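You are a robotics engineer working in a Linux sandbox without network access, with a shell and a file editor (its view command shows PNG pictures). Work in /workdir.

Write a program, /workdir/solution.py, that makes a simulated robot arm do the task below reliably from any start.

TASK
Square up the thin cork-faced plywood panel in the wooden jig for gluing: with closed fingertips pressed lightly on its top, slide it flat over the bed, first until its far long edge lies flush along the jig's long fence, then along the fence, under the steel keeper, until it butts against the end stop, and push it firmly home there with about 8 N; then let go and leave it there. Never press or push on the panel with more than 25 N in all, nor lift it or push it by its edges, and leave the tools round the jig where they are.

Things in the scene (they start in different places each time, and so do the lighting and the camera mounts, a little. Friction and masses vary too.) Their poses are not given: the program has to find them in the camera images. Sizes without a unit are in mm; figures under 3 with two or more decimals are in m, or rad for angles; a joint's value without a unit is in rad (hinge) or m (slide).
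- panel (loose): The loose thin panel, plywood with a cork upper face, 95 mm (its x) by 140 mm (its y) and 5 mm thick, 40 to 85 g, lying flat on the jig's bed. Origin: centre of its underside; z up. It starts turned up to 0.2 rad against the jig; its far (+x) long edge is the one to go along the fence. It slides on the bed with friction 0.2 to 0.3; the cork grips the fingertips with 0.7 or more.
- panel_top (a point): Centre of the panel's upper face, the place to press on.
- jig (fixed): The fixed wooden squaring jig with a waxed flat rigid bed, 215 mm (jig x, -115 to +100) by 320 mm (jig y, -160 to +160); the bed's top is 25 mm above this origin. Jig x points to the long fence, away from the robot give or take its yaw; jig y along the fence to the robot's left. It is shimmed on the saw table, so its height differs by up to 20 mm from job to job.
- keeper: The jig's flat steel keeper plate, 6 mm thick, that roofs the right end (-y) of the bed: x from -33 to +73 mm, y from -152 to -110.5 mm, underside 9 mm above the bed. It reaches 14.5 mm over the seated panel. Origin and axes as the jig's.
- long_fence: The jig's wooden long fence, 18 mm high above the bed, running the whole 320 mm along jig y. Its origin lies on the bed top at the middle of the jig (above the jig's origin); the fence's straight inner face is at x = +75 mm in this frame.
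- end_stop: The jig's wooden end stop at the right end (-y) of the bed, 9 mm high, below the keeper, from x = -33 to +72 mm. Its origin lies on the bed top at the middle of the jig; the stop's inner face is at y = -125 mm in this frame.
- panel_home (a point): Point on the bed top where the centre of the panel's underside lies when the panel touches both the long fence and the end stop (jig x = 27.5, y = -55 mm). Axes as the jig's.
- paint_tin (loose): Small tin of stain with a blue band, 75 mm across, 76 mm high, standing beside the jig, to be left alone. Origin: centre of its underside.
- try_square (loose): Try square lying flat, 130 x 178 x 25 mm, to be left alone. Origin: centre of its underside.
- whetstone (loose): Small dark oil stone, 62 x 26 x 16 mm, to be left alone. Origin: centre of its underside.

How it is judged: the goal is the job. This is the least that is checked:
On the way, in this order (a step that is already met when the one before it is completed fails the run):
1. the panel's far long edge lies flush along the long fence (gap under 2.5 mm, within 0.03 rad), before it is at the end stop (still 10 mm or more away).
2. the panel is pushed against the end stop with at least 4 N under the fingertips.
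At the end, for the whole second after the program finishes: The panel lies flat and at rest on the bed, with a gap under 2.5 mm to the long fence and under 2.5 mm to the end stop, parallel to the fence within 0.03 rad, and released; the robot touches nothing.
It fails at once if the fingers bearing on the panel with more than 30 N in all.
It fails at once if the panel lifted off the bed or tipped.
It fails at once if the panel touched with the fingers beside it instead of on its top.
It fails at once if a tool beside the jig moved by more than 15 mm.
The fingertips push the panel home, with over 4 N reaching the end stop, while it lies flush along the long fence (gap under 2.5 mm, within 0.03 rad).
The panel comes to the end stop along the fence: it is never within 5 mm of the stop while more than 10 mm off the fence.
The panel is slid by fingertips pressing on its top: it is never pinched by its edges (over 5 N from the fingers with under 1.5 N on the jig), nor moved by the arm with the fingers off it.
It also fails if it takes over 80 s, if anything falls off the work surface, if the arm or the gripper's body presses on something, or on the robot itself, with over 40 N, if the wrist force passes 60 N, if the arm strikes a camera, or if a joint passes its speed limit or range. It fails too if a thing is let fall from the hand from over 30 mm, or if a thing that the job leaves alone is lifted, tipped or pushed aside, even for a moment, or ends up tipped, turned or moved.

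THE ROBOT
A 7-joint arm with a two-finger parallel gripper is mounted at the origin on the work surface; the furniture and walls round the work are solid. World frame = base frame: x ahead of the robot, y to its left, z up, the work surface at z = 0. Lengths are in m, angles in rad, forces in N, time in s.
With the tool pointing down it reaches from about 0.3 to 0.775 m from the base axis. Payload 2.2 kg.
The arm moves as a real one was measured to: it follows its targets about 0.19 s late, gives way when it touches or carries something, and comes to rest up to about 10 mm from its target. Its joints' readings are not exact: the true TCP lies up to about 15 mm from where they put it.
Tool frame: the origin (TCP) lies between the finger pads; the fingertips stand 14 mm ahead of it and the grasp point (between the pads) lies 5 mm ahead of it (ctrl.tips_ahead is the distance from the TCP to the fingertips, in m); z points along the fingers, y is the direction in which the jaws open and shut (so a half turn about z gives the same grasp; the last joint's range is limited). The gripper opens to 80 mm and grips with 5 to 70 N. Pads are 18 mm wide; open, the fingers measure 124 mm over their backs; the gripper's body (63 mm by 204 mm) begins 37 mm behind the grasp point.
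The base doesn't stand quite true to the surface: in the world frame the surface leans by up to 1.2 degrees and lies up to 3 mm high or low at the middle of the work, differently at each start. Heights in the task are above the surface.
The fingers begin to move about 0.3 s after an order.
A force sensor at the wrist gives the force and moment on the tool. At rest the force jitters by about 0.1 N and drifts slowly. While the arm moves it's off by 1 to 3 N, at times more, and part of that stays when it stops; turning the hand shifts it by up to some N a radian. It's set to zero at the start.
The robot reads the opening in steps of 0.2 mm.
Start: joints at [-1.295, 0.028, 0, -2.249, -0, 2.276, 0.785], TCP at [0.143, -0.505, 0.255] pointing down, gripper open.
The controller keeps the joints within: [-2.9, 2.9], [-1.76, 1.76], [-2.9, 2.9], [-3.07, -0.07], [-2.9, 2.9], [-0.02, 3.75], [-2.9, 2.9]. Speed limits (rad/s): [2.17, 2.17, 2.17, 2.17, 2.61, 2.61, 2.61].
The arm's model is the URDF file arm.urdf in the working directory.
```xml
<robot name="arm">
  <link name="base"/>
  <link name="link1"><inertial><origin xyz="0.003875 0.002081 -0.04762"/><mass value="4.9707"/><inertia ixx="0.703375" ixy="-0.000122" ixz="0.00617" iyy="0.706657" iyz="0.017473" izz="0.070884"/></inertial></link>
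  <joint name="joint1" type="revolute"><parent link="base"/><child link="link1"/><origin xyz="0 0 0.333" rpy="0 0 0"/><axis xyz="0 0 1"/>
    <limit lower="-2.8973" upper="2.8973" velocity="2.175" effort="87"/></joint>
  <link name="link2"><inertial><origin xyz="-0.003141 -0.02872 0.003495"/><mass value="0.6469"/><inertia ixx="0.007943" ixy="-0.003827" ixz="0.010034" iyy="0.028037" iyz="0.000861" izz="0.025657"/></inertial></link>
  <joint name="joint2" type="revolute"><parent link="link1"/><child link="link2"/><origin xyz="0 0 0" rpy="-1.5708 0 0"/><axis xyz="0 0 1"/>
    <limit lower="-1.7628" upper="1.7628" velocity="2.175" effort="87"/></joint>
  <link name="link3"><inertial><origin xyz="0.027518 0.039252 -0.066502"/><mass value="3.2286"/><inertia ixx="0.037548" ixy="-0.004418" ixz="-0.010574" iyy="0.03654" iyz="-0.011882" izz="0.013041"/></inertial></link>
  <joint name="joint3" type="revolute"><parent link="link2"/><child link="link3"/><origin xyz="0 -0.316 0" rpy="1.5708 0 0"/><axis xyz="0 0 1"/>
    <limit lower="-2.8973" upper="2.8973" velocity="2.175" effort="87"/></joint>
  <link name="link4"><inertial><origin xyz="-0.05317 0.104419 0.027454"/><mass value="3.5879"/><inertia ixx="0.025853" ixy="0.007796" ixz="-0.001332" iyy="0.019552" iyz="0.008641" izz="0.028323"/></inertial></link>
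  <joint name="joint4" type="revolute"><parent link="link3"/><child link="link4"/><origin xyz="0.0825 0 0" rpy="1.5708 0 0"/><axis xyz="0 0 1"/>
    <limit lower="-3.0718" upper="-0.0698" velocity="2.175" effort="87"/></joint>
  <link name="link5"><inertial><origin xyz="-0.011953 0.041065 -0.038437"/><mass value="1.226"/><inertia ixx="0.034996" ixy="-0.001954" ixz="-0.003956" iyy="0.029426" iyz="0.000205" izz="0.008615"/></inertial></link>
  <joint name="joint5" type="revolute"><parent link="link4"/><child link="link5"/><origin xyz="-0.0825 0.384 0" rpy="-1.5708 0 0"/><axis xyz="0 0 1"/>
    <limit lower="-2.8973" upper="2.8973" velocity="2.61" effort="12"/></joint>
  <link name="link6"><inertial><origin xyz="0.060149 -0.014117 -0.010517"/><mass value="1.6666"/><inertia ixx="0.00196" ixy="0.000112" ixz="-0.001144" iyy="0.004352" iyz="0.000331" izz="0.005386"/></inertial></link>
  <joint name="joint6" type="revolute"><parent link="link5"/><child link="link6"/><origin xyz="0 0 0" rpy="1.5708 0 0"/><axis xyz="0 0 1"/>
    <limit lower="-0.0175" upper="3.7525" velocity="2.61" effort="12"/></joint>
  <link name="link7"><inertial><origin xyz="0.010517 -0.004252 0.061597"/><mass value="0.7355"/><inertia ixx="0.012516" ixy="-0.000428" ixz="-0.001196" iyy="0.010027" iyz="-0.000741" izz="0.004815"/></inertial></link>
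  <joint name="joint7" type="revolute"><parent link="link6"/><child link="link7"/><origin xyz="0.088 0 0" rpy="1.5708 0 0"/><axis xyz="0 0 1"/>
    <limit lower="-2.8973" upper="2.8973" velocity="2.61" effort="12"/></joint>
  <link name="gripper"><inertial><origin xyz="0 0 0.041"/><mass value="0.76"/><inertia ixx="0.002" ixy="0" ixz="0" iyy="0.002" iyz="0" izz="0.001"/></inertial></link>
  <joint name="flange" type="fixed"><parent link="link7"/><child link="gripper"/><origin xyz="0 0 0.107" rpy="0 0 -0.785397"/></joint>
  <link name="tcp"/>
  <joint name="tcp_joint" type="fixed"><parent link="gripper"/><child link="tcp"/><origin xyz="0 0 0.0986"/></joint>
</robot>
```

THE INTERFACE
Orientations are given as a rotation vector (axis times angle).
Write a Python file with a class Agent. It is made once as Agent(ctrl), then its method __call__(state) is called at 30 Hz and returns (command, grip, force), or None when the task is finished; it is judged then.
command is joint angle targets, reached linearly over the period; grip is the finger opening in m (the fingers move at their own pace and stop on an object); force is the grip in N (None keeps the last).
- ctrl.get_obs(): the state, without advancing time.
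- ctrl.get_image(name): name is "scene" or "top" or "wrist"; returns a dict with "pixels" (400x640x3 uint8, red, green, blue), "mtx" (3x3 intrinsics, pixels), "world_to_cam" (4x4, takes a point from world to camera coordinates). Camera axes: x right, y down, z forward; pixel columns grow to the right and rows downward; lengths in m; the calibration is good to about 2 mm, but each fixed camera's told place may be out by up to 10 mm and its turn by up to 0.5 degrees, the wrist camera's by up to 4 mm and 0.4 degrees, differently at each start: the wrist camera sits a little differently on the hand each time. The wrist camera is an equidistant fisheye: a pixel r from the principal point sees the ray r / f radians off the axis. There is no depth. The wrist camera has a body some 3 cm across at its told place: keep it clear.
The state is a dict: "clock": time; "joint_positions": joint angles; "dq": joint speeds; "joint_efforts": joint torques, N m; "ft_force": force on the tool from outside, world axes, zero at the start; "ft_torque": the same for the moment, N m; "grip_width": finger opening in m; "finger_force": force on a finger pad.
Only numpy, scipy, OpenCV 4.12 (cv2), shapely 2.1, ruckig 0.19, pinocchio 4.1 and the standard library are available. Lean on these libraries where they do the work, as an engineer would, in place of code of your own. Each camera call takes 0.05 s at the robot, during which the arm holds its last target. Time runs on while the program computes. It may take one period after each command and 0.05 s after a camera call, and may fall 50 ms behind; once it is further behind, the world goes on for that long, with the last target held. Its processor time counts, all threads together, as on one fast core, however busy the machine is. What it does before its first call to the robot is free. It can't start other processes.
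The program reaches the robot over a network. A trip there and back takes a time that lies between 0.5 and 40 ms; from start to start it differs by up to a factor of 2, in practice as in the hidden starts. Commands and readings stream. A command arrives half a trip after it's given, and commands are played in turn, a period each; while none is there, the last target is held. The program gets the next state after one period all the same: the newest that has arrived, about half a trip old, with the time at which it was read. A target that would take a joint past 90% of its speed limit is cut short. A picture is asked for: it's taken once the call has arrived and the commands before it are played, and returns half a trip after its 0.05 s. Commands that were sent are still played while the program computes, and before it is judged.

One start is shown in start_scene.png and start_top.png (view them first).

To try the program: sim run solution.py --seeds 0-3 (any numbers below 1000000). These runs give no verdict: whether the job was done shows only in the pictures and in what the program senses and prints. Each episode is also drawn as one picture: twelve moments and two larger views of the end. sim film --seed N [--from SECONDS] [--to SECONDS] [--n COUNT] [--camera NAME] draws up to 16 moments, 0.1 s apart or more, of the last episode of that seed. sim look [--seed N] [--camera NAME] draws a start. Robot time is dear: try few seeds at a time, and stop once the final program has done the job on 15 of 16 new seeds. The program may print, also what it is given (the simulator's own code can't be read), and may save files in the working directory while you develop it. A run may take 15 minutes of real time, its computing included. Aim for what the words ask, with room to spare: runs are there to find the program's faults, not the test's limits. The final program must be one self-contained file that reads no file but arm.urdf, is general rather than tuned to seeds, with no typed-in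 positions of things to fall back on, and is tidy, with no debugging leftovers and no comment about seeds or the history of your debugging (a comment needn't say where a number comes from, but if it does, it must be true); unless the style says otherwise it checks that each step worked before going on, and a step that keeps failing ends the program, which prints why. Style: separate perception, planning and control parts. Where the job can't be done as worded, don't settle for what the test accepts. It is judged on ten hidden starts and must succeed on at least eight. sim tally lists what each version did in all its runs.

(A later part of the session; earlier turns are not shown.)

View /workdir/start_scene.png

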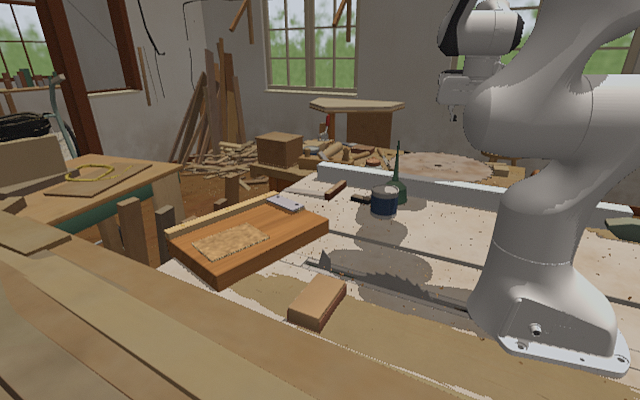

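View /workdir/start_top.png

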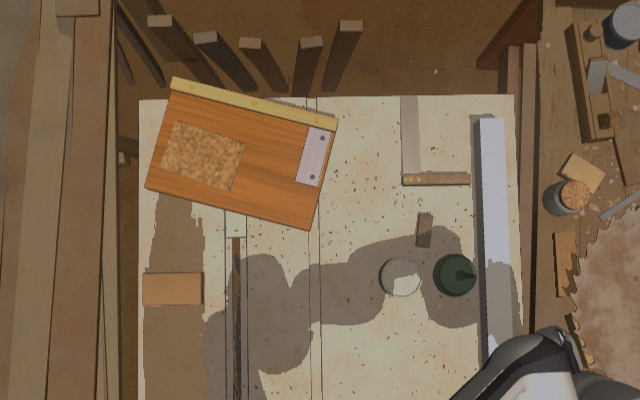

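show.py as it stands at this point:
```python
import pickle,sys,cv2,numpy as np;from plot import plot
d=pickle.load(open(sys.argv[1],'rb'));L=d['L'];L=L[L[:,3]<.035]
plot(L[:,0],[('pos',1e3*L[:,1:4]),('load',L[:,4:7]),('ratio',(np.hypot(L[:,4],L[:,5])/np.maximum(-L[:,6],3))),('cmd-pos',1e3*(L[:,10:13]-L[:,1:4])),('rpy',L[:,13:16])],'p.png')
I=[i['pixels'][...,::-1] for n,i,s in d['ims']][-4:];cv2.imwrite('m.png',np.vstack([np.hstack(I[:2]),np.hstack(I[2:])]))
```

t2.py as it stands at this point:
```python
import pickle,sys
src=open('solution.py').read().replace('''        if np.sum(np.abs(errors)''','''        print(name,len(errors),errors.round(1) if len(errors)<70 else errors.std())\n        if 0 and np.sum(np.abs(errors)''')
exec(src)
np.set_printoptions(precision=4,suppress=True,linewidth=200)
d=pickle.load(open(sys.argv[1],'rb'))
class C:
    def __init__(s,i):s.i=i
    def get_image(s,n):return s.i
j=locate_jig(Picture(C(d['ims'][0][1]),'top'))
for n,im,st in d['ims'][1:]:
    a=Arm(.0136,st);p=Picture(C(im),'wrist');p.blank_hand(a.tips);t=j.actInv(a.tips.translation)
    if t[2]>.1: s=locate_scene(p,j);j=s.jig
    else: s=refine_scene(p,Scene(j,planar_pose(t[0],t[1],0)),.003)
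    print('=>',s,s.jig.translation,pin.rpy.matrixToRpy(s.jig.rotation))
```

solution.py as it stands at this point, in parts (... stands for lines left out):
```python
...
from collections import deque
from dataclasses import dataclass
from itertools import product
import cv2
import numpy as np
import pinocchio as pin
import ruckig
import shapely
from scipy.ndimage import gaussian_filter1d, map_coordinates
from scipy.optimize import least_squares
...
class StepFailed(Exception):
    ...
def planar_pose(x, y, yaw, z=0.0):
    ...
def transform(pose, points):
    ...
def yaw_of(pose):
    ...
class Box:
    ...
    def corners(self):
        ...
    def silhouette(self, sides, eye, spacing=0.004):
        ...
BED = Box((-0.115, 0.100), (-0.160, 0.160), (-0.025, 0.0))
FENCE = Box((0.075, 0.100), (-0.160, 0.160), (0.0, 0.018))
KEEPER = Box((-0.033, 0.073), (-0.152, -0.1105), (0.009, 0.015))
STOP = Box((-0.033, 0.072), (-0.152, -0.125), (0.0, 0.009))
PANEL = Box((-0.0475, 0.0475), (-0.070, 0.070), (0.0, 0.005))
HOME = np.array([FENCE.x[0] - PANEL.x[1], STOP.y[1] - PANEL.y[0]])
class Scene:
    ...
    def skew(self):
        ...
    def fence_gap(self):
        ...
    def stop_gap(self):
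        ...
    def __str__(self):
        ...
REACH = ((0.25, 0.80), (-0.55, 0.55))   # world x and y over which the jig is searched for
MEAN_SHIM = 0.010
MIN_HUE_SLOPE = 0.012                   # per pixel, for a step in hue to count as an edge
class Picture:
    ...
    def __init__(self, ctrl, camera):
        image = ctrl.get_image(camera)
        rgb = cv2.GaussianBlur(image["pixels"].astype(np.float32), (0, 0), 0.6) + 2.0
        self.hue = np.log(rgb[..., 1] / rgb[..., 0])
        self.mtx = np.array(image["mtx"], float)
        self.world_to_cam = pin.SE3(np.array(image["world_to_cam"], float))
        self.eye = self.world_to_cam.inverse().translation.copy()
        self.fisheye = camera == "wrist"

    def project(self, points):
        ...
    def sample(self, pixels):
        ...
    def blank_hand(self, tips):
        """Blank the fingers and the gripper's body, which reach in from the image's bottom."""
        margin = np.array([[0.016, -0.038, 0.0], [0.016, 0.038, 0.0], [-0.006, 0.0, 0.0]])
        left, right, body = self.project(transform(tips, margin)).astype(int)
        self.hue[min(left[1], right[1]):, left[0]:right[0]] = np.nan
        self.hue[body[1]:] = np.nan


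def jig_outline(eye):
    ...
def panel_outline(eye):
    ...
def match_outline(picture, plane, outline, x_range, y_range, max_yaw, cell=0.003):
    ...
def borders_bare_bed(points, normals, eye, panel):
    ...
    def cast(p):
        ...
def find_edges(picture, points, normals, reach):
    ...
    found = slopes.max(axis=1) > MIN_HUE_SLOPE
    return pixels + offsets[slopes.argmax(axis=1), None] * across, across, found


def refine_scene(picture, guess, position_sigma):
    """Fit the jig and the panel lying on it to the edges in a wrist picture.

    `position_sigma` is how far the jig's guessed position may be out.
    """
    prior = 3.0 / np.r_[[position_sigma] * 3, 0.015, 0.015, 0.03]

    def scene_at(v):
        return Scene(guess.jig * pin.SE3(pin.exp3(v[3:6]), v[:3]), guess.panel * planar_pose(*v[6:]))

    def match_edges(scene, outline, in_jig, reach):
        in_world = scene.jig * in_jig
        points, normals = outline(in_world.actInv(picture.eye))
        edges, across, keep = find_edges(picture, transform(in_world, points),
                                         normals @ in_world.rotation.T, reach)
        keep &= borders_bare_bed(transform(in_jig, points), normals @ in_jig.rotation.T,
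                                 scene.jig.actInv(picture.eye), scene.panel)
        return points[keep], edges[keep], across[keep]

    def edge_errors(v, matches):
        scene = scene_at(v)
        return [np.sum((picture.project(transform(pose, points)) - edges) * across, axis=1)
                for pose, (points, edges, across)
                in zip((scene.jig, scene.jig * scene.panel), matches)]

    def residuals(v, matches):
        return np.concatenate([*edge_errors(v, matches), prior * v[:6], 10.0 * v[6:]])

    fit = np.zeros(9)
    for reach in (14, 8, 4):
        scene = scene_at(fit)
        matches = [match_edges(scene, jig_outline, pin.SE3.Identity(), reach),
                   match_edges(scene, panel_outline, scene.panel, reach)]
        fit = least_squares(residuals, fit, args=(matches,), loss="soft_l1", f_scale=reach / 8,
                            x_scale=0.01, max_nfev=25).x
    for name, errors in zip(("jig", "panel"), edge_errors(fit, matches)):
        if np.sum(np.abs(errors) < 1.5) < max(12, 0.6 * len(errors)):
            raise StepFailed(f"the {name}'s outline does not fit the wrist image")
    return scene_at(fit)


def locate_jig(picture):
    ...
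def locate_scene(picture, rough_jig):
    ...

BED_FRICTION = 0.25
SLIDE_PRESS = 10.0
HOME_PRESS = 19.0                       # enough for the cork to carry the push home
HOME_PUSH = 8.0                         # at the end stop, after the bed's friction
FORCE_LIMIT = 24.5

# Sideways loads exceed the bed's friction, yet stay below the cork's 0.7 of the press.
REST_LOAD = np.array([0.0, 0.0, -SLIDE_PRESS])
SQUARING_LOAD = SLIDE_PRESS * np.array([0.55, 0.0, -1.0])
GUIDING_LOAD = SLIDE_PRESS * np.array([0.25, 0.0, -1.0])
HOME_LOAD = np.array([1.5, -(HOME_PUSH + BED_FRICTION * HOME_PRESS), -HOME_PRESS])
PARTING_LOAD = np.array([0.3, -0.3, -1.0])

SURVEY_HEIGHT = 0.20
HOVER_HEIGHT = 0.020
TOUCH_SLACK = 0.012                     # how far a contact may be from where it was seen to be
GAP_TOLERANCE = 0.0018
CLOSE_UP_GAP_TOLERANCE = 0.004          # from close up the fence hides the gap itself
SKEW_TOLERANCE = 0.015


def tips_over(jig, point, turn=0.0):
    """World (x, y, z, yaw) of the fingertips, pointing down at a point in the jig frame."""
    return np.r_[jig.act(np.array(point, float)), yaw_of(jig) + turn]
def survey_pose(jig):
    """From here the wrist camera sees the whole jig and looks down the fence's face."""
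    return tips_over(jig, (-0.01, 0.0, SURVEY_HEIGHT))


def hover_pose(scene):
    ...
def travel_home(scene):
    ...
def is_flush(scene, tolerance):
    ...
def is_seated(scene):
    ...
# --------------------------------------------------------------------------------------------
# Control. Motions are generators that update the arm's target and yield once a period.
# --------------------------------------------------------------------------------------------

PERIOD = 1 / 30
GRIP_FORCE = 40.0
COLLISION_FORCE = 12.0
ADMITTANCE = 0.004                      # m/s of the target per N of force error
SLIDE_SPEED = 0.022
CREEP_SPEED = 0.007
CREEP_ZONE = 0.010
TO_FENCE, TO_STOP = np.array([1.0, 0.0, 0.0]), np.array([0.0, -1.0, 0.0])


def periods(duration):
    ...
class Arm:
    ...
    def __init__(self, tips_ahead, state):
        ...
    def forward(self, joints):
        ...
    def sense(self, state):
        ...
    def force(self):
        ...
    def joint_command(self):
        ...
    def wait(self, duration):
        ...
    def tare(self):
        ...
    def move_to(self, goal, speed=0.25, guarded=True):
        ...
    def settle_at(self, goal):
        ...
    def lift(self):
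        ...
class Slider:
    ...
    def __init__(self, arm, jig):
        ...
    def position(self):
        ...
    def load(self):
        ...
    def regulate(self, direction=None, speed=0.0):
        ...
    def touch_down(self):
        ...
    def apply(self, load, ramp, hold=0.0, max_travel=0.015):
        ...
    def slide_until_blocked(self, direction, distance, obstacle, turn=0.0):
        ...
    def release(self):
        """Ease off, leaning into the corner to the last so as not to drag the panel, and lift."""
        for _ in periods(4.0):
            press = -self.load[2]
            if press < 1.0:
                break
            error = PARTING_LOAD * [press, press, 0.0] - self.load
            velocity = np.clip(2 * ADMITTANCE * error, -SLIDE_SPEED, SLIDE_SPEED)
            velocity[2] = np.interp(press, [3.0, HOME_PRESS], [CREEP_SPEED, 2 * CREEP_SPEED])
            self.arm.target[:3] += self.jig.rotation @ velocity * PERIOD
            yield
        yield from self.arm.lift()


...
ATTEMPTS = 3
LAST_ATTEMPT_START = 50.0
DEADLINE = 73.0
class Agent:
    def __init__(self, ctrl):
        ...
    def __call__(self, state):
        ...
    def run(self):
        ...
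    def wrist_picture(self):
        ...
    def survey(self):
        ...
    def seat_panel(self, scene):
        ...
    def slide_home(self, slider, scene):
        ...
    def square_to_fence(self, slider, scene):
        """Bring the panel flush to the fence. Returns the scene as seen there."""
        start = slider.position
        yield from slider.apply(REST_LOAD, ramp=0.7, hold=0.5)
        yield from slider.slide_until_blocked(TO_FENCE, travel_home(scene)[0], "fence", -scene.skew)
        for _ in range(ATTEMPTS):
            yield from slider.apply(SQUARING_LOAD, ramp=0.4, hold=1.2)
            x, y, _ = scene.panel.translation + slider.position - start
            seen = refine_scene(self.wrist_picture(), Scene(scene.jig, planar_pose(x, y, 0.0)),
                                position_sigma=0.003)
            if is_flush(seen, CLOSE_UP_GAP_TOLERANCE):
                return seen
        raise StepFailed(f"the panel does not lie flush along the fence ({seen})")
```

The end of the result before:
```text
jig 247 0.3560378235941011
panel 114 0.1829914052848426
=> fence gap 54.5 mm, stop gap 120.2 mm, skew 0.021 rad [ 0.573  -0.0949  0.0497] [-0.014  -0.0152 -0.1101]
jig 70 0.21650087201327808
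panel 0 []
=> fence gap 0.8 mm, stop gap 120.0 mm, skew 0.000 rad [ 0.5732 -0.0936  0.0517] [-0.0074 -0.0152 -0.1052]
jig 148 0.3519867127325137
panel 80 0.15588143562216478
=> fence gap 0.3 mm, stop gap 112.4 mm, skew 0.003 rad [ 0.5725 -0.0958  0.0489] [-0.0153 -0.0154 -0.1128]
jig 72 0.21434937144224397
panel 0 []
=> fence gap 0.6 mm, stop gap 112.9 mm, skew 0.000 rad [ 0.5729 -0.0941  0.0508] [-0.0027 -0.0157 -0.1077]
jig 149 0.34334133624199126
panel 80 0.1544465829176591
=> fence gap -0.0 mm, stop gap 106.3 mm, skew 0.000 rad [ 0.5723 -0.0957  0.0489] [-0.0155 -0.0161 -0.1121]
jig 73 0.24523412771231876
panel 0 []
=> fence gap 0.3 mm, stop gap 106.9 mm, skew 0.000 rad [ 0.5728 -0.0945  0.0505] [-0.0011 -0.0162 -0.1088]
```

```bash
cd /workdir; cat > t3.py <<'E'
exec(open('t2.py').read().split("j=locate")[0])
_f=find_edges;_b=borders_bare_bed;R=[]
def find_edges(*a):
    r=_f(*a);R.append([a[0].project(a[1]),r[0],r[2].copy()]);return r
def borders_bare_bed(*a):
    r=_b(*a);R[-1].append(r);print(R[-1][2].sum(),r.sum(),end=' | ');return r
j=locate_jig(Picture(C(d['ims'][0][1]),'top'));O=[]
for n,im,st in d['ims'][1:5]:
    a=Arm(.0136,st);p=Picture(C(im),'wrist');p.blank_hand(a.tips);t=j.actInv(a.tips.translation)
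    if t[2]>.1: s=locate_scene(p,j);j=s.jig
    else: s=refine_scene(p,Scene(j,planar_pose(t[0],t[1],0)),.003)
    o=cv2.applyColorMap(np.nan_to_num((p.hue+.8)/.8*255).clip(0,255).astype(np.uint8),cv2.COLORMAP_TURBO)
    for px,e,f,b in R[-2:]:
        for q,ff,bb in zip(px,f,b): cv2.circle(o,tuple(q.astype(int)),1,(0,0,0) if ff and bb else (255,0,0) if ff else (255,255,255),-1)
    O.append(o)
O+=[O[-1]]*(4-len(O));cv2.imwrite('m.png',np.vstack([np.hstack(O[:2]),np.hstack(O[2:])]))
E
python t3.py data/r139896.pkl
```

View /workdir/m.png

```text
192 247 | 114 114 | 248 247 | 114 114 | 248 247 | 114 114 | jig 247 0.3560378235941011
panel 114 0.1829914052848426
78 171 | 24 78 | 81 200 | 12 114 | 81 199 | 0 114 | jig 70 0.21650087201327808
panel 0 []
194 210 | 79 76 | 191 209 | 80 80 | 190 209 | 80 80 | jig 148 0.3519867127325137
panel 80 0.15588143562216478
81 172 | 28 78 | 84 201 | 14 114 | 85 201 | 0 114 | jig 72 0.21434937144224397
panel 0 []
```

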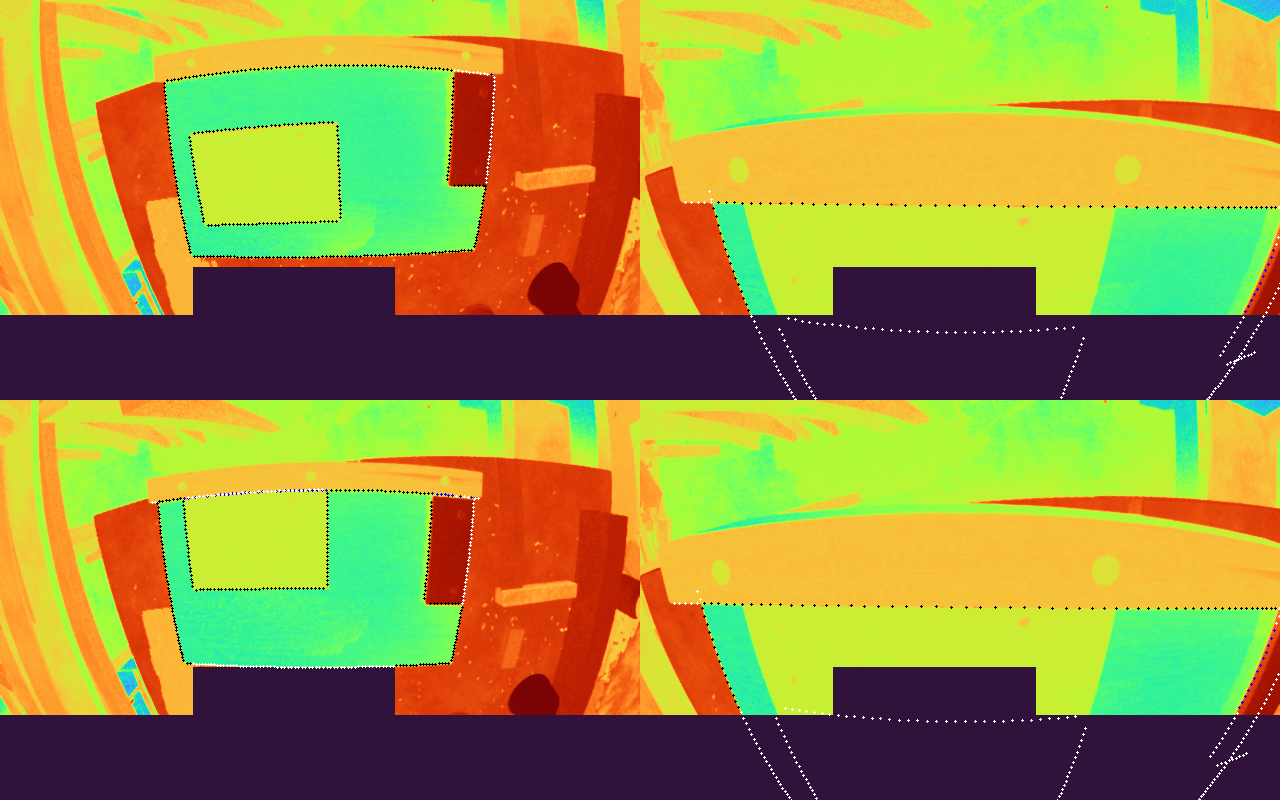

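```bash
cd /workdir; python - <<'E'
s=open('solution.py').read()
def R(a,b):
    global s
    assert s.count(a)==1,a
    s=s.replace(a,b)
R("""    `position_sigma` is how far the jig's guessed position may be out.
""","""    `position_sigma` is how far the guessed positions may be out. What the picture does not show
    stays as guessed.
""")
R("0.015, 0.015, 0.03]","0.015, 0.015, 0.03, [position_sigma] * 2, 0.3]")
R("prior * v[:6], 10.0 * v[6:]]","prior * v]")
R("[[0.016, -0.038, 0.0], [0.016, 0.038, 0.0], [-0.006, 0.0, 0.0]]","[[0.015, -0.035, 0.0], [0.015, 0.035, 0.0], [-0.008, 0.0, 0.0]]")
R("(-0.01, 0.0, SURVEY_HEIGHT)","(-0.025, 0.0, SURVEY_HEIGHT)")
R("sees the whole jig and looks down the fence's face","sees the whole jig, with the foot of the fence")
R("ADMITTANCE = 0.004                      # m/s","ADMITTANCE = np.array([4, 5, 8]) / 1e3  # m/s")
R("np.clip(2 * ADMITTANCE * error","np.clip(1.5 * ADMITTANCE * error")
R("REST_LOAD = np.array([0.0, 0.0, -SLIDE_PRESS])","STARTING_LOAD = SLIDE_PRESS * np.array([0.15, 0.0, -1.0])")
R("apply(REST_LOAD, ramp=0.7, hold=0.5)","apply(STARTING_LOAD, ramp=1.0, hold=0.4)")
R("# Sideways loads exceed the bed's friction, yet stay below the cork's 0.7 of the press.","# Sideways loads stay below 0.7 of the press, at which the fingertips may slip on the cork.")
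R("PARTING_LOAD = np.array([0.3, -0.3, -1.0])","PARTING_LEAN = np.array([0.15, -0.15, 0.0])    # sideways load per N of press while letting go")
R("PARTING_LOAD * [press, press, 0.0]","PARTING_LEAN * press")
R("# from close up the fence hides the gap itself","# the fence then hides the gap: it comes from the hand's travel")
open('solution.py','w').write(s)
E
python t2.py data/r139896.pkl;cat solution.py hook.txt > dev.py; sim run dev.py --seeds 5 | tee out.txt; python show.py $(grep -o 'data/r.*pkl' out.txt)
```

View /workdir/p.png

View /workdir/m.png

```text
jig 247 0.35572556943306155
panel 114 0.18222030101902525
=> fence gap 54.5 mm, stop gap 120.3 mm, skew 0.022 rad [ 0.573  -0.0949  0.0497] [-0.014  -0.0152 -0.1102]
jig 43 [ 0.  -0.2  0.   0.   0.   0.   0.   0.  -0.2 -0.2  0.   0.   0.   0.   0.   0.  -0.   0.2 -0.   0.2 -0.  -0.3 -0.  -0.  -0.  -0.  -0.  -0.   0.2 -0.3 -0.  -0.  -0.  -0.  -0.  -0.  -0.   0.5 -0.
 -0.   0.2 -0.  -0. ]
panel 26 [ 0.2  0.2  0.2  0.2 -0.3  0.   0.  -0.2 -0.2 -0.2 -0.2 -0.1  0.3  0.   0.3  0.3  0.   0.3 -0.2  0.  -0.  -0.  -0.3 -0.3 -0.3 -0.3]
=> fence gap 0.9 mm, stop gap 120.3 mm, skew 0.002 rad [ 0.5725 -0.0897  0.0493] [-0.0139 -0.0117 -0.1024]
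jig 158 0.349144117278151
panel 80 0.16037312550392688
=> fence gap 0.3 mm, stop gap 112.5 mm, skew 0.002 rad [ 0.5724 -0.0958  0.0489] [-0.015  -0.0149 -0.1127]
jig 45 [ 0.   0.   0.   0.   0.   0.   0.   0.  -0.2  0.  -0.2  0.  -0.2  0.  -0.3 -0.   0.2  0.3  0.   0.  -0.2  0.  -0.2  0.  -0.2  0.   0.   0.  -0.2  0.  -0.2  0.   0.3  0.   0.5  0.   0.   0.   0.
 -0.1  0.4 -0.1  0.2 -0.3 -0.1]
panel 27 [ 0.4  0.1  0.1  0.2  0.4 -0.1 -0.  -0.  -0.2 -0.2 -0.2 -0.2 -0.2  0.3  0.3  0.2  0.2 -0.   0.2 -0.  -0.  -0.3 -0.1 -0.1 -0.3 -0.3 -0.3]
=> fence gap 0.7 mm, stop gap 112.9 mm, skew 0.003 rad [ 0.5724 -0.0902  0.0491] [-0.0123 -0.012  -0.1033]
jig 157 0.3343051600381075
panel 80 0.15277397597717535
=> fence gap 0.0 mm, stop gap 106.3 mm, skew 0.000 rad [ 0.5723 -0.0957  0.0489] [-0.0154 -0.0161 -0.1123]
jig 60 [-0.1 -0.1  0.1 -0.1 -0.4  0.1 -0.2 -0.2 -0.2 -0.4 -0.2 -0.2 -0.2 -0.2  0.   0.   0.   0.5  0.2  0.2 -0.3 -0.  -0.  -0.3 -0.3 -0.  -0.   0.2 -0.  -0.  -0.3 -0.  -0.  -0.  -0.  -0.  -0.   0.5  0.
  0.   0.   0.3  0.   0.  -0.5 -0.4 -0.4 -0.1 -0.1 -0.2 -0.2 -0.2 -0.2  0.1  0.   0.   0.   0.  -0.  -0. ]
panel 26 [ 0.   0.  -0.2  0.3 -0.2  0.1 -0.2 -0.2 -0.4 -0.1 -0.4 -0.1 -0.  -0.  -0.  -0.  -0.   0.2 -0.2 -0.2 -0.2 -0.2 -0.2 -0.5 -0.2 -0.4]
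=> fence gap 0.4 mm, stop gap 106.5 mm, skew -0.001 rad [ 0.5726 -0.0897  0.0498] [-0.0209 -0.009  -0.1002]
seed 5: ran (57.51 s, 0.68 s of it while the program computed)
  peaks (forces smoothed over 0.04 s; joint_speed as a share of its limit): {'wrist_N': 22.86, 'joint_speed': 0.31}
  printed:
      fit fence gap 68.1 mm, stop gap 111.8 mm, skew -0.178 rad [ 0.5685 -0.0628  0.0368] [ 0.003 -0.028 -0.259]
      fit fence gap -0.0 mm, stop gap 104.0 mm, skew -0.003 rad [ 0.567  -0.0565  0.0366] [-0.003 -0.023 -0.247]
    Pushed home with about 8.1 N, 22.9 N in all.
      fit fence gap 0.1 mm, stop gap 2.1 mm, skew 0.005 rad [ 0.5676 -0.0631  0.0358] [ 0.008 -0.034 -0.264]
    Attempt 1 failed: the released panel is not seated (fence gap 0.1 mm, stop gap 2.1 mm, skew 0.005 rad).
      fit fence gap 0.1 mm, stop gap 2.3 mm, skew 0.005 rad [ 0.5675 -0.0632  0.0358] [ 0.009 -0.035 -0.264]
      fit fence gap 0.0 mm, stop gap 4.3 mm, skew -0.004 rad [ 0.5659 -0.0625  0.0358] [ 0.006 -0.036 -0.256]
    Pushed home with about 7.9 N, 22.8 N in all.
      fit fence gap 0.1 mm, stop gap 2.3 mm, skew 0.006 rad [ 0.5674 -0.0632  0.0358] [ 0.01  -0.036 -0.265]
    Attempt 2 failed: the released panel is not seated (fence gap 0.1 mm, stop gap 2.3 mm, skew 0.006 rad).
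    Giving up: no time for another attempt.
    data/r141225.pkl
seed 5 drawn, picture: /workdir/pics/film_4_5.png
1 run
```

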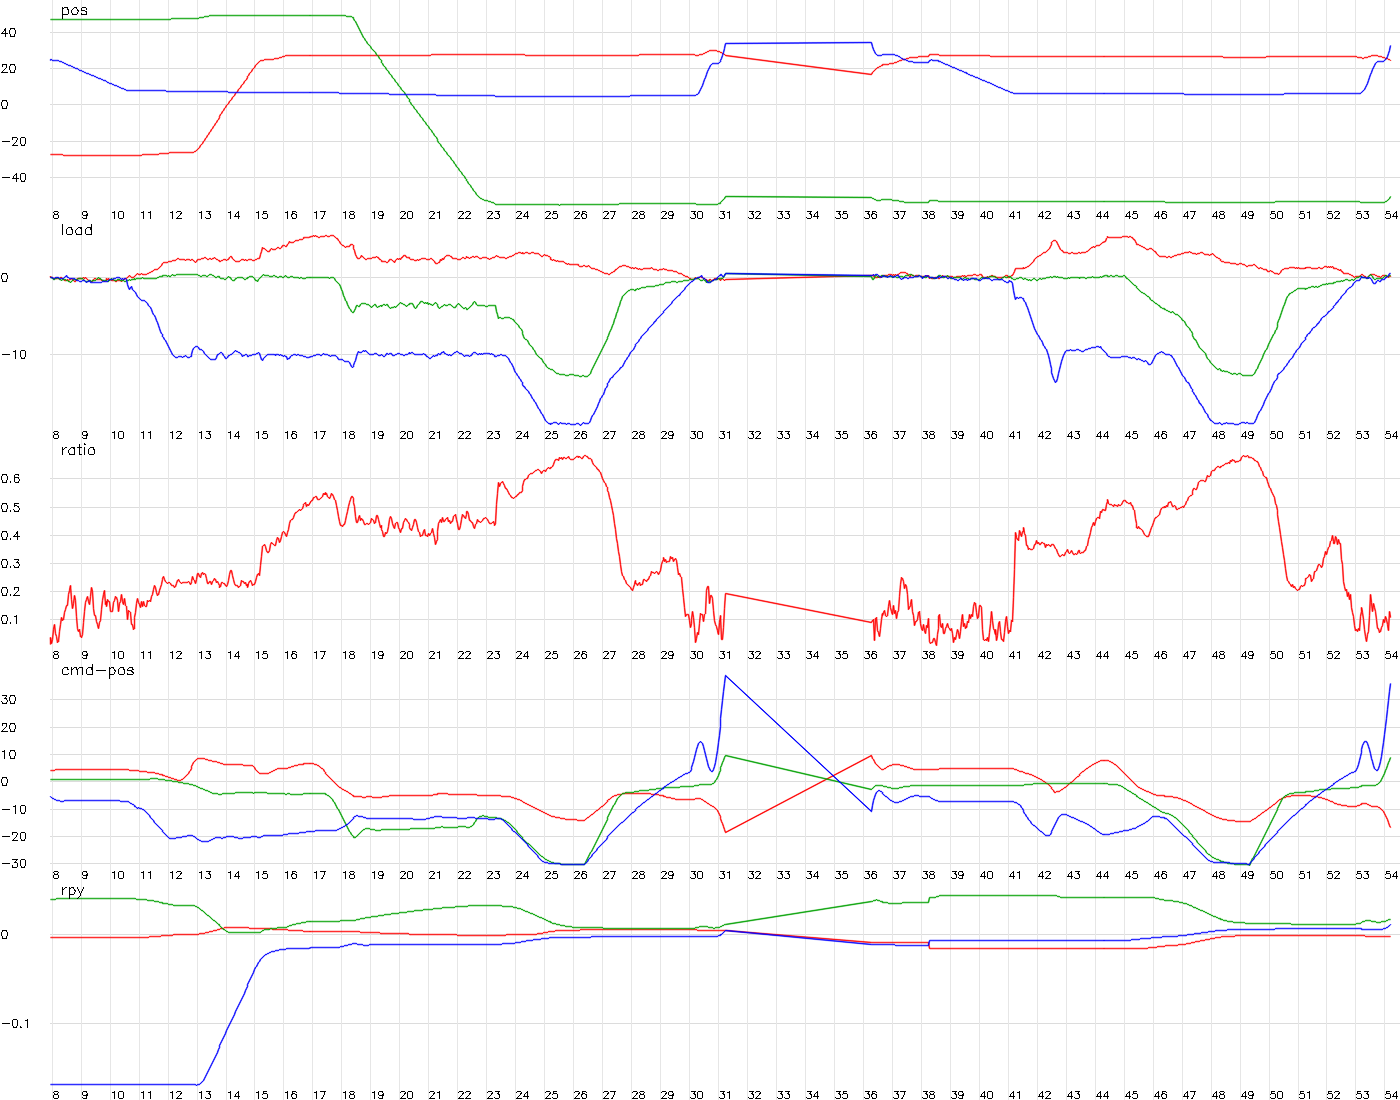

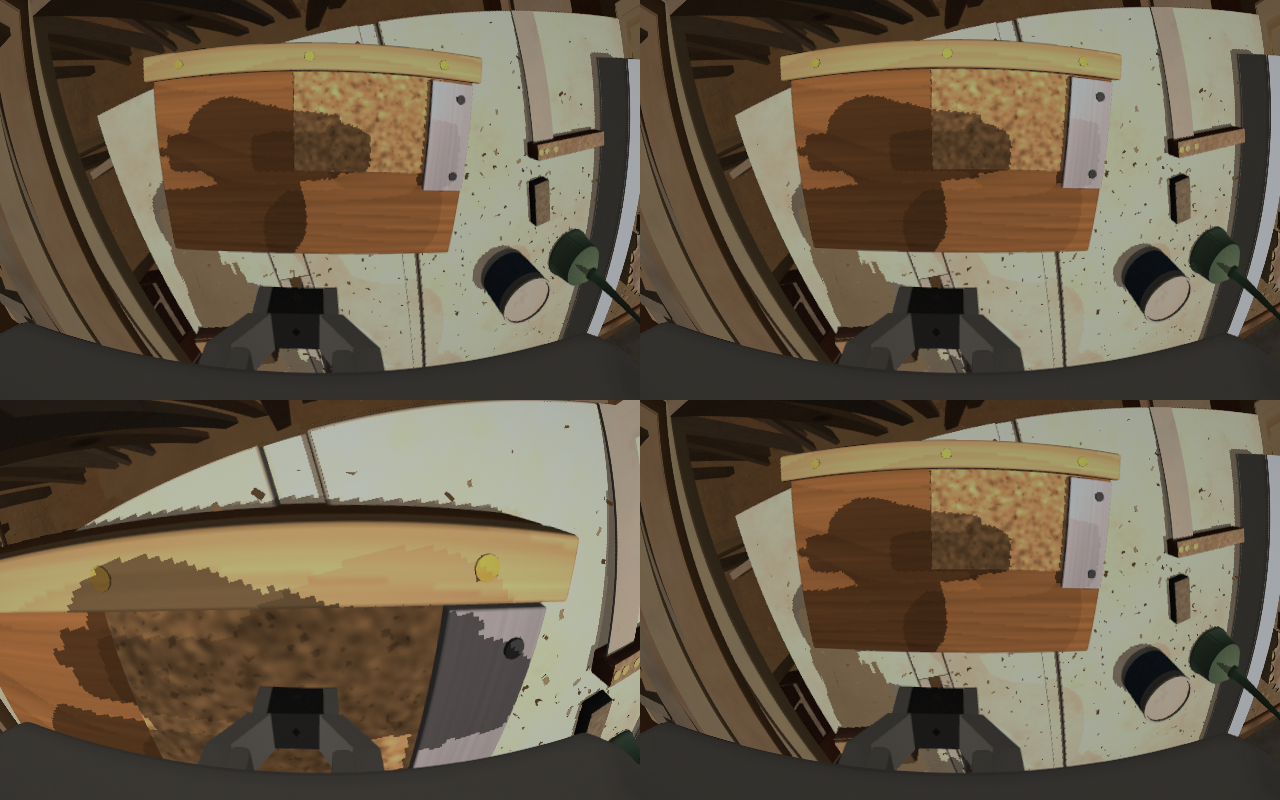

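```bash
cd /workdir; cat > t4.py <<'E'
import pickle,sys
src=open('solution.py').read()
if len(sys.argv)>2: src=src.replace('cv2.GaussianBlur(image["pixels"].astype(np.float32), (0, 0), 0.6)','image["pixels"].astype(np.float32)')
exec(src)
np.set_printoptions(precision=4,suppress=True,linewidth=200)
d=pickle.load(open(sys.argv[1],'rb'))
class C:
    def __init__(s,i):s.i=i
    def get_image(s,n):return s.i
j=locate_jig(Picture(C(d['ims'][0][1]),'top'))
for n,im,st in d['ims'][1:4]:
    a=Arm(.0136,st);p=Picture(C(im),'wrist');p.blank_hand(a.tips);t=j.actInv(a.tips.translation)
    if t[2]<.1: continue
    s=locate_scene(p,j);j=s.jig
    print('=>',s,s.jig.translation,pin.rpy.matrixToRpy(s.jig.rotation))
    for nm,b,sides,T in(('bed',BED,'-x -y +y',j),('fence',FENCE,'-x',j),('keep',KEEPER,'-x +y',j),('pan',PANEL,'-x +x -y +y',j*s.panel)):
        for sd in sides.split():
            P,N=b.silhouette([sd],T.actInv(p.eye));N=N*(1 if nm=='bed' else -1);W=transform(T,P)
            e,ac,f=find_edges(p,W,N@T.rotation.T,4);r=((e-p.project(W))*ac).sum(1)[f]
            if len(r)>5:print('   ',nm,sd,len(r),[round(float(np.median(x)),2) for x in np.array_split(r,4)])
o=cv2.applyColorMap(np.nan_to_num((p.hue+.8)/.8*255).clip(0,255).astype(np.uint8),cv2.COLORMAP_TURBO)
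cv2.imwrite('m.png',cv2.resize(np.vstack([im['pixels'][50:270,130:500,::-1],o[50:270,130:500]]),None,fx=3.5,fy=3.5,interpolation=0))
E
for f in data/r141225.pkl data/r139896.pkl; do python t4.py $f; echo noblur; python t4.py $f 1; done; python t4.py data/r141225.pkl 1 >/dev/null
```

View /workdir/m.png

```text
=> fence gap 68.1 mm, stop gap 111.8 mm, skew -0.178 rad [ 0.5685 -0.0628  0.0368] [ 0.0026 -0.0285 -0.2587]
    bed -x 79 [0.0, 0.0, 0.12, 0.0]
    bed -y 48 [-1.0, -1.0, -0.25, -0.5]
    bed +y 48 [-0.25, 0.0, -0.25, -0.12]
    fence -x 79 [1.0, 0.25, 0.0, 0.0]
    keep -x 9 [-1.25, -1.13, -1.13, -1.25]
    keep +y 25 [0.25, 0.0, 0.0, -0.12]
    pan -x 34 [-0.25, -0.25, -0.25, -0.25]
    pan +x 34 [-0.25, -0.25, 0.0, -0.25]
    pan -y 23 [-0.25, 0.0, -0.13, 0.0]
    pan +y 23 [-0.25, -0.12, 0.0, 0.0]
=> fence gap 0.1 mm, stop gap 2.1 mm, skew 0.005 rad [ 0.5676 -0.0631  0.0358] [ 0.0079 -0.0338 -0.2636]
    bed -x 79 [0.0, 0.0, -0.12, 0.25]
    bed -y 48 [0.0, -0.37, -0.12, -0.75]
    bed +y 48 [-0.25, 0.0, 0.0, 0.0]
    fence -x 79 [2.37, 2.87, 0.38, 0.0]
    keep -x 9 [-0.25, -0.5, -0.5, -0.5]
    keep +y 25 [0.5, 0.25, 0.25, -0.25]
    pan -x 32 [0.0, 0.0, 0.0, 0.0]
    pan +x 21 [-0.13, 0.25, 1.25, 0.25]
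    pan +y 23 [0.0, 0.0, 0.0, 0.25]
noblur
=> fence gap 68.0 mm, stop gap 111.7 mm, skew -0.178 rad [ 0.5683 -0.0627  0.0367] [ 0.0031 -0.029  -0.2592]
    bed -x 79 [0.0, 0.0, 0.0, 0.0]
    bed -y 48 [-0.75, -0.75, 0.0, -0.5]
    bed +y 49 [-0.25, 0.0, -0.12, -0.12]
    fence -x 79 [0.87, 0.25, 0.0, -0.25]
    keep -x 9 [-1.0, -0.87, -0.87, -1.0]
    keep +y 25 [0.25, 0.25, 0.0, 0.0]
    pan -x 34 [-0.25, -0.25, -0.12, 0.0]
    pan +x 34 [-0.25, -0.25, 0.0, -0.12]
    pan -y 23 [-0.12, 0.0, 0.0, 0.0]
    pan +y 23 [0.0, -0.12, 0.0, 0.0]
=> fence gap 0.0 mm, stop gap 2.0 mm, skew 0.005 rad [ 0.5676 -0.063   0.0359] [ 0.0076 -0.0333 -0.2633]
    bed -x 79 [0.0, 0.0, 0.0, 0.25]
    bed -y 48 [0.0, -0.25, 0.0, -0.75]
    bed +y 48 [-0.25, 0.0, 0.0, 0.0]
    fence -x 79 [2.87, 3.0, 0.37, 0.0]
    keep -x 9 [-0.25, -0.25, -0.5, -0.5]
    keep +y 25 [0.75, 0.25, 0.12, -0.25]
    pan -x 32 [0.0, 0.12, 0.0, 0.0]
    pan +x 25 [0.25, 0.25, 1.5, 0.25]
    pan +y 23 [0.0, 0.0, 0.0, 0.25]
=> fence gap 54.5 mm, stop gap 120.3 mm, skew 0.022 rad [ 0.573  -0.0949  0.0497] [-0.014  -0.0152 -0.1102]
    bed -x 79 [0.0, 0.0, 0.0, -0.25]
    bed -y 20 [-0.5, -0.5, -0.75, -1.0]
    bed +y 47 [-0.25, 0.0, 0.0, 0.0]
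    fence -x 69 [0.5, 0.25, 0.0, -0.5]
    keep -x 9 [-0.75, -0.88, -0.75, -0.63]
    keep +y 25 [0.5, 0.25, 0.0, -0.25]
    pan -x 34 [-0.5, -0.25, -0.13, -0.25]
    pan +x 34 [-0.25, -0.25, -0.25, -0.25]
    pan -y 23 [-0.25, -0.25, -0.12, 0.0]
    pan +y 23 [-0.37, -0.25, 0.0, 0.0]
=> fence gap 0.3 mm, stop gap 112.5 mm, skew 0.002 rad [ 0.5724 -0.0958  0.0489] [-0.015  -0.0149 -0.1127]
    bed -x 29 [0.0, 0.0, 0.0, -0.25]
    bed -y 19 [-0.25, -0.5, -0.5, -0.75]
    bed +y 47 [0.0, 0.0, 0.0, 0.0]
    fence -x 72 [0.75, 0.25, -0.75, -1.0]
    keep -x 9 [-0.5, -0.5, -0.5, -0.5]
    keep +y 25 [0.5, 0.25, 0.0, -0.12]
    pan -x 34 [0.0, 0.0, 0.0, 0.0]
    pan -y 23 [0.0, -0.25, -0.25, 0.0]
    pan +y 23 [-0.25, 0.0, -0.12, 0.0]
noblur
=> fence gap 54.6 mm, stop gap 120.2 mm, skew 0.022 rad [ 0.573  -0.0948  0.0497] [-0.0145 -0.014  -0.1101]
    bed -x 79 [0.0, 0.0, 0.0, 0.0]
    bed -y 19 [-0.5, -0.5, -0.5, -0.75]
    bed +y 47 [-0.25, 0.0, 0.0, 0.0]
    fence -x 74 [0.5, 0.25, 0.0, -0.38]
    keep -x 9 [-0.75, -0.87, -0.75, -0.63]
    keep +y 25 [0.5, 0.25, 0.0, -0.25]
    pan -x 34 [-0.25, -0.25, -0.12, -0.12]
    pan +x 34 [-0.25, -0.25, -0.12, -0.12]
    pan -y 23 [-0.25, 0.0, 0.0, 0.0]
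    pan +y 23 [-0.25, -0.25, 0.0, 0.0]
=> fence gap 0.3 mm, stop gap 112.4 mm, skew 0.002 rad [ 0.5725 -0.0957  0.049 ] [-0.0157 -0.0135 -0.1122]
    bed -x 29 [0.12, 0.0, 0.0, -0.25]
    bed -y 20 [-0.25, -0.5, -0.5, -0.75]
    bed +y 47 [0.0, 0.0, 0.0, 0.0]
    fence -x 75 [0.75, 0.25, -0.75, -0.75]
    keep -x 9 [-0.5, -0.5, -0.5, -0.5]
    keep +y 25 [0.25, 0.25, 0.0, 0.0]
    pan -x 34 [0.0, 0.0, 0.0, 0.0]
    pan -y 23 [0.0, 0.0, -0.25, 0.0]
    pan +y 23 [-0.25, 0.0, 0.0, 0.0]
```

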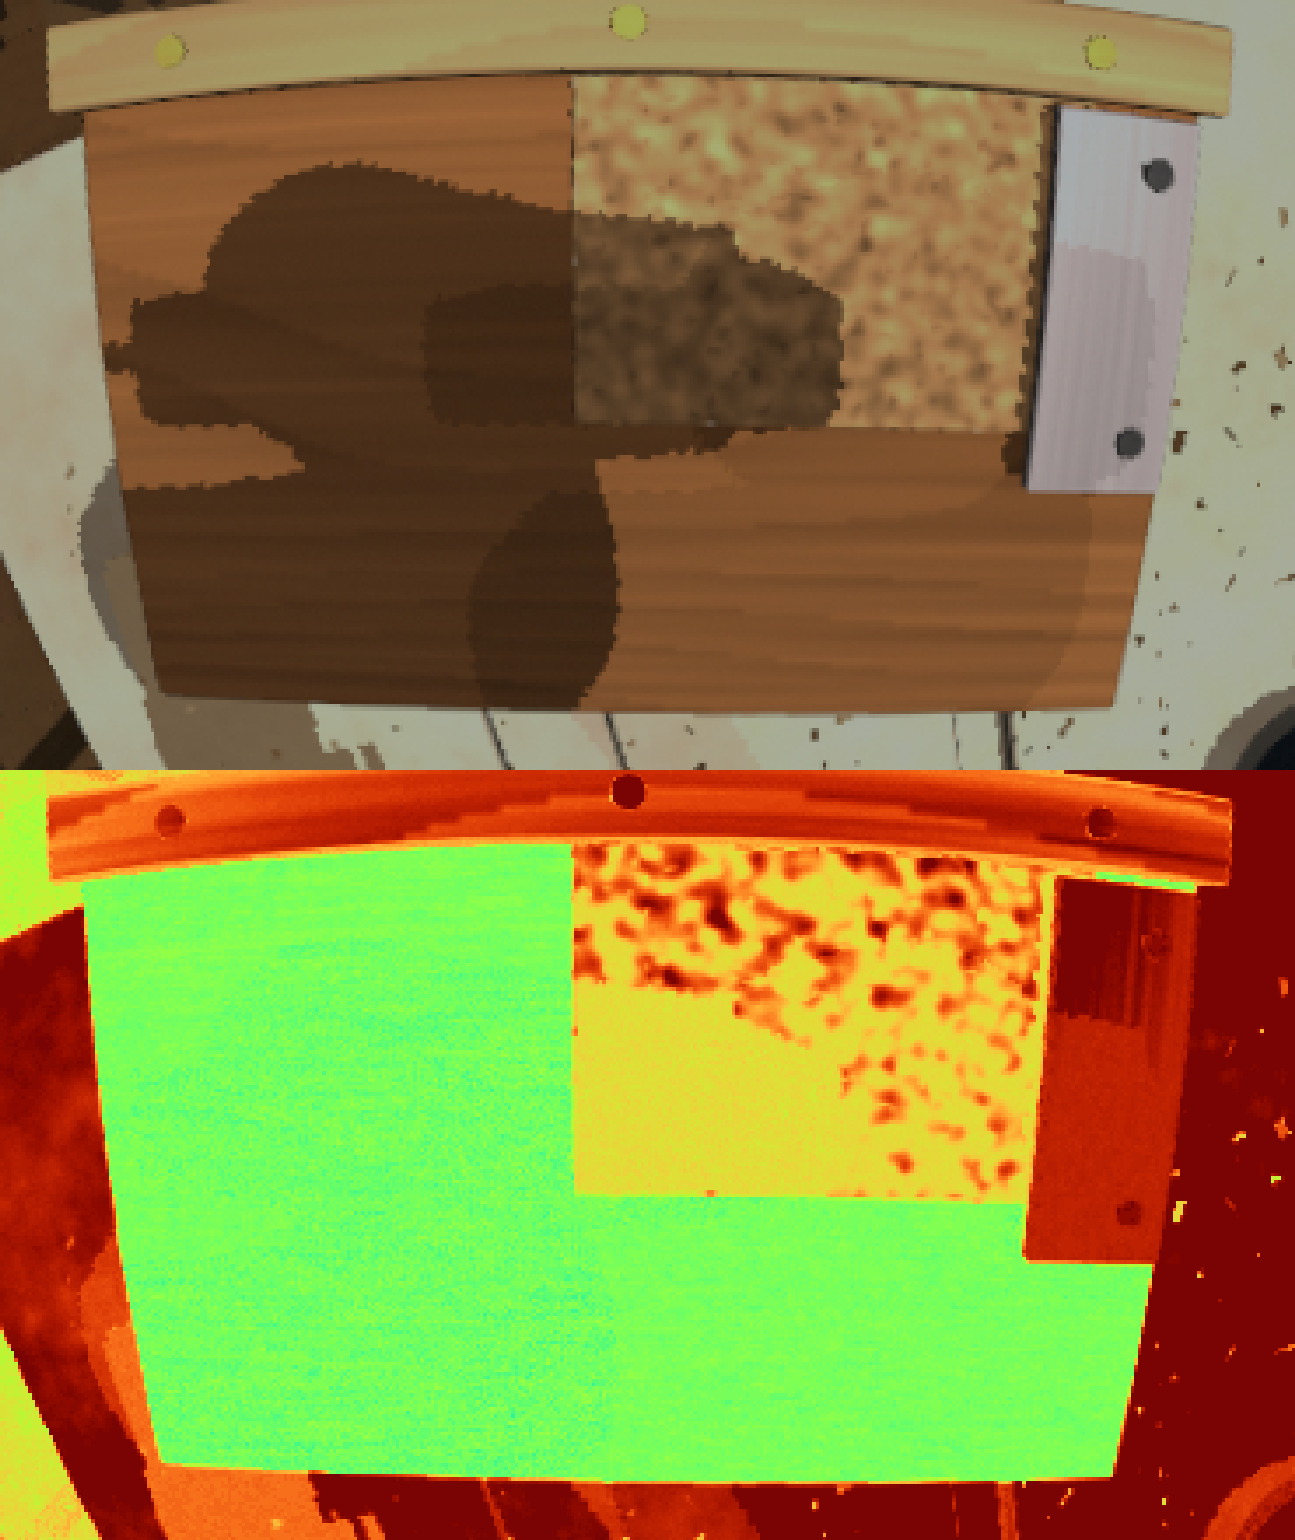

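```bash
cd /workdir; cat > t5.py <<'E'
exec(open('t2.py').read().split("j=locate")[0].replace("errors.round(1) if len(errors)<70 else ",""))
j=locate_jig(Picture(C(d['ims'][0][1]),'top'))
def pic(k):
    n,im,st=d['ims'][k];a=Arm(.0136,st);p=Picture(C(im),'wrist');p.blank_hand(a.tips);return p,a
p,a=pic(1);s=locate_scene(p,j);j=s.jig;print(p.mtx)
for k in (2,5):
    p,a=pic(k);T=pin.SE3(j.rotation,a.tips.translation)
    for y,z,n in ((.07,0,-1),(-.07,0,1) if k==2 else (-.056,.004,-1)):
        out=[]
        for x in (.01,.02,.03):
            ys=y+np.arange(-.006,.006,.0001);P=np.c_[0*ys+x,ys,0*ys+z];h=gaussian_filter1d(p.sample(p.project(transform(T,P))),4,order=1)*n;out.append(ys[h.argmax()])
        print(k,np.array(out),T.actInv(p.eye))
for k in (1,3):
  for df,dx,dy in((0,0,0),(3,0,0),(-3,0,0),(0,3,0),(0,-3,0),(0,0,3),(0,0,-3)):
    p,a=pic(k);p.mtx=p.mtx+[[df,0,dx],[0,df,dy],[0,0,0]];s=locate_scene(p,j);print('    ',df,dx,dy,s,pin.rpy.matrixToRpy(s.jig.rotation))
E
python t5.py data/r141225.pkl | grep -v ^panel
```

```text
jig 247 0.4631649509645881
[[309.7069   0.     319.2032]
 [  0.     309.7069 202.6543]
 [  0.       0.       1.    ]]
2 [0.0731 0.0732 0.0731] [ 0.0805 -0.0113  0.0917]
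2 [-0.0726 -0.069  -0.0731] [ 0.0805 -0.0113  0.0917]
5 [0.0724 0.0724 0.0723] [ 0.0825 -0.0098  0.0901]
5 [-0.0508 -0.0507 -0.0507] [ 0.0825 -0.0098  0.0901]
jig 247 0.4604528683990733
     0 0 0 fence gap 68.1 mm, stop gap 111.8 mm, skew -0.178 rad [ 0.0028 -0.0293 -0.2588]
jig 247 0.5106769345648362
     3 0 0 fence gap 68.1 mm, stop gap 111.8 mm, skew -0.178 rad [ 0.0025 -0.0287 -0.2584]
jig 247 0.42171653327114716
     -3 0 0 fence gap 68.1 mm, stop gap 111.7 mm, skew -0.178 rad [ 0.0032 -0.0295 -0.2591]
jig 247 0.4682519930806702
     0 3 0 fence gap 68.1 mm, stop gap 111.6 mm, skew -0.178 rad [ 0.0086 -0.0303 -0.2612]
jig 247 0.4586509850916934
     0 -3 0 fence gap 68.2 mm, stop gap 112.0 mm, skew -0.178 rad [-0.0026 -0.0283 -0.2565]
jig 247 0.4697344782851157
     0 0 3 fence gap 68.3 mm, stop gap 111.8 mm, skew -0.178 rad [ 0.0035 -0.0351 -0.2594]
jig 247 0.44962377347869253
     0 0 -3 fence gap 67.9 mm, stop gap 111.7 mm, skew -0.178 rad [ 0.0019 -0.0242 -0.2585]
jig 192 0.27679119617090403
     0 0 0 fence gap 0.1 mm, stop gap 2.1 mm, skew 0.005 rad [ 0.0079 -0.0338 -0.2636]
jig 192 0.33029558711412543
     3 0 0 fence gap 0.1 mm, stop gap 2.2 mm, skew 0.005 rad [ 0.0083 -0.034  -0.264 ]
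jig 192 0.2513858778798497
     -3 0 0 fence gap 0.2 mm, stop gap 2.0 mm, skew 0.005 rad [ 0.0075 -0.0336 -0.2632]
jig 192 0.2791270102653884
     0 3 0 fence gap 0.1 mm, stop gap 1.8 mm, skew 0.005 rad [ 0.0144 -0.034  -0.2661]
jig 192 0.27657739366772843
     0 -3 0 fence gap 0.1 mm, stop gap 2.6 mm, skew 0.005 rad [ 0.0032 -0.0344 -0.2617]
jig 192 0.2703336565819906
     0 0 3 fence gap 0.3 mm, stop gap 2.2 mm, skew 0.006 rad [ 0.0085 -0.0413 -0.2639]
jig 192 0.3055838259516751
     0 0 -3 fence gap -0.2 mm, stop gap 2.1 mm, skew 0.004 rad [ 0.0081 -0.0287 -0.2638]
```

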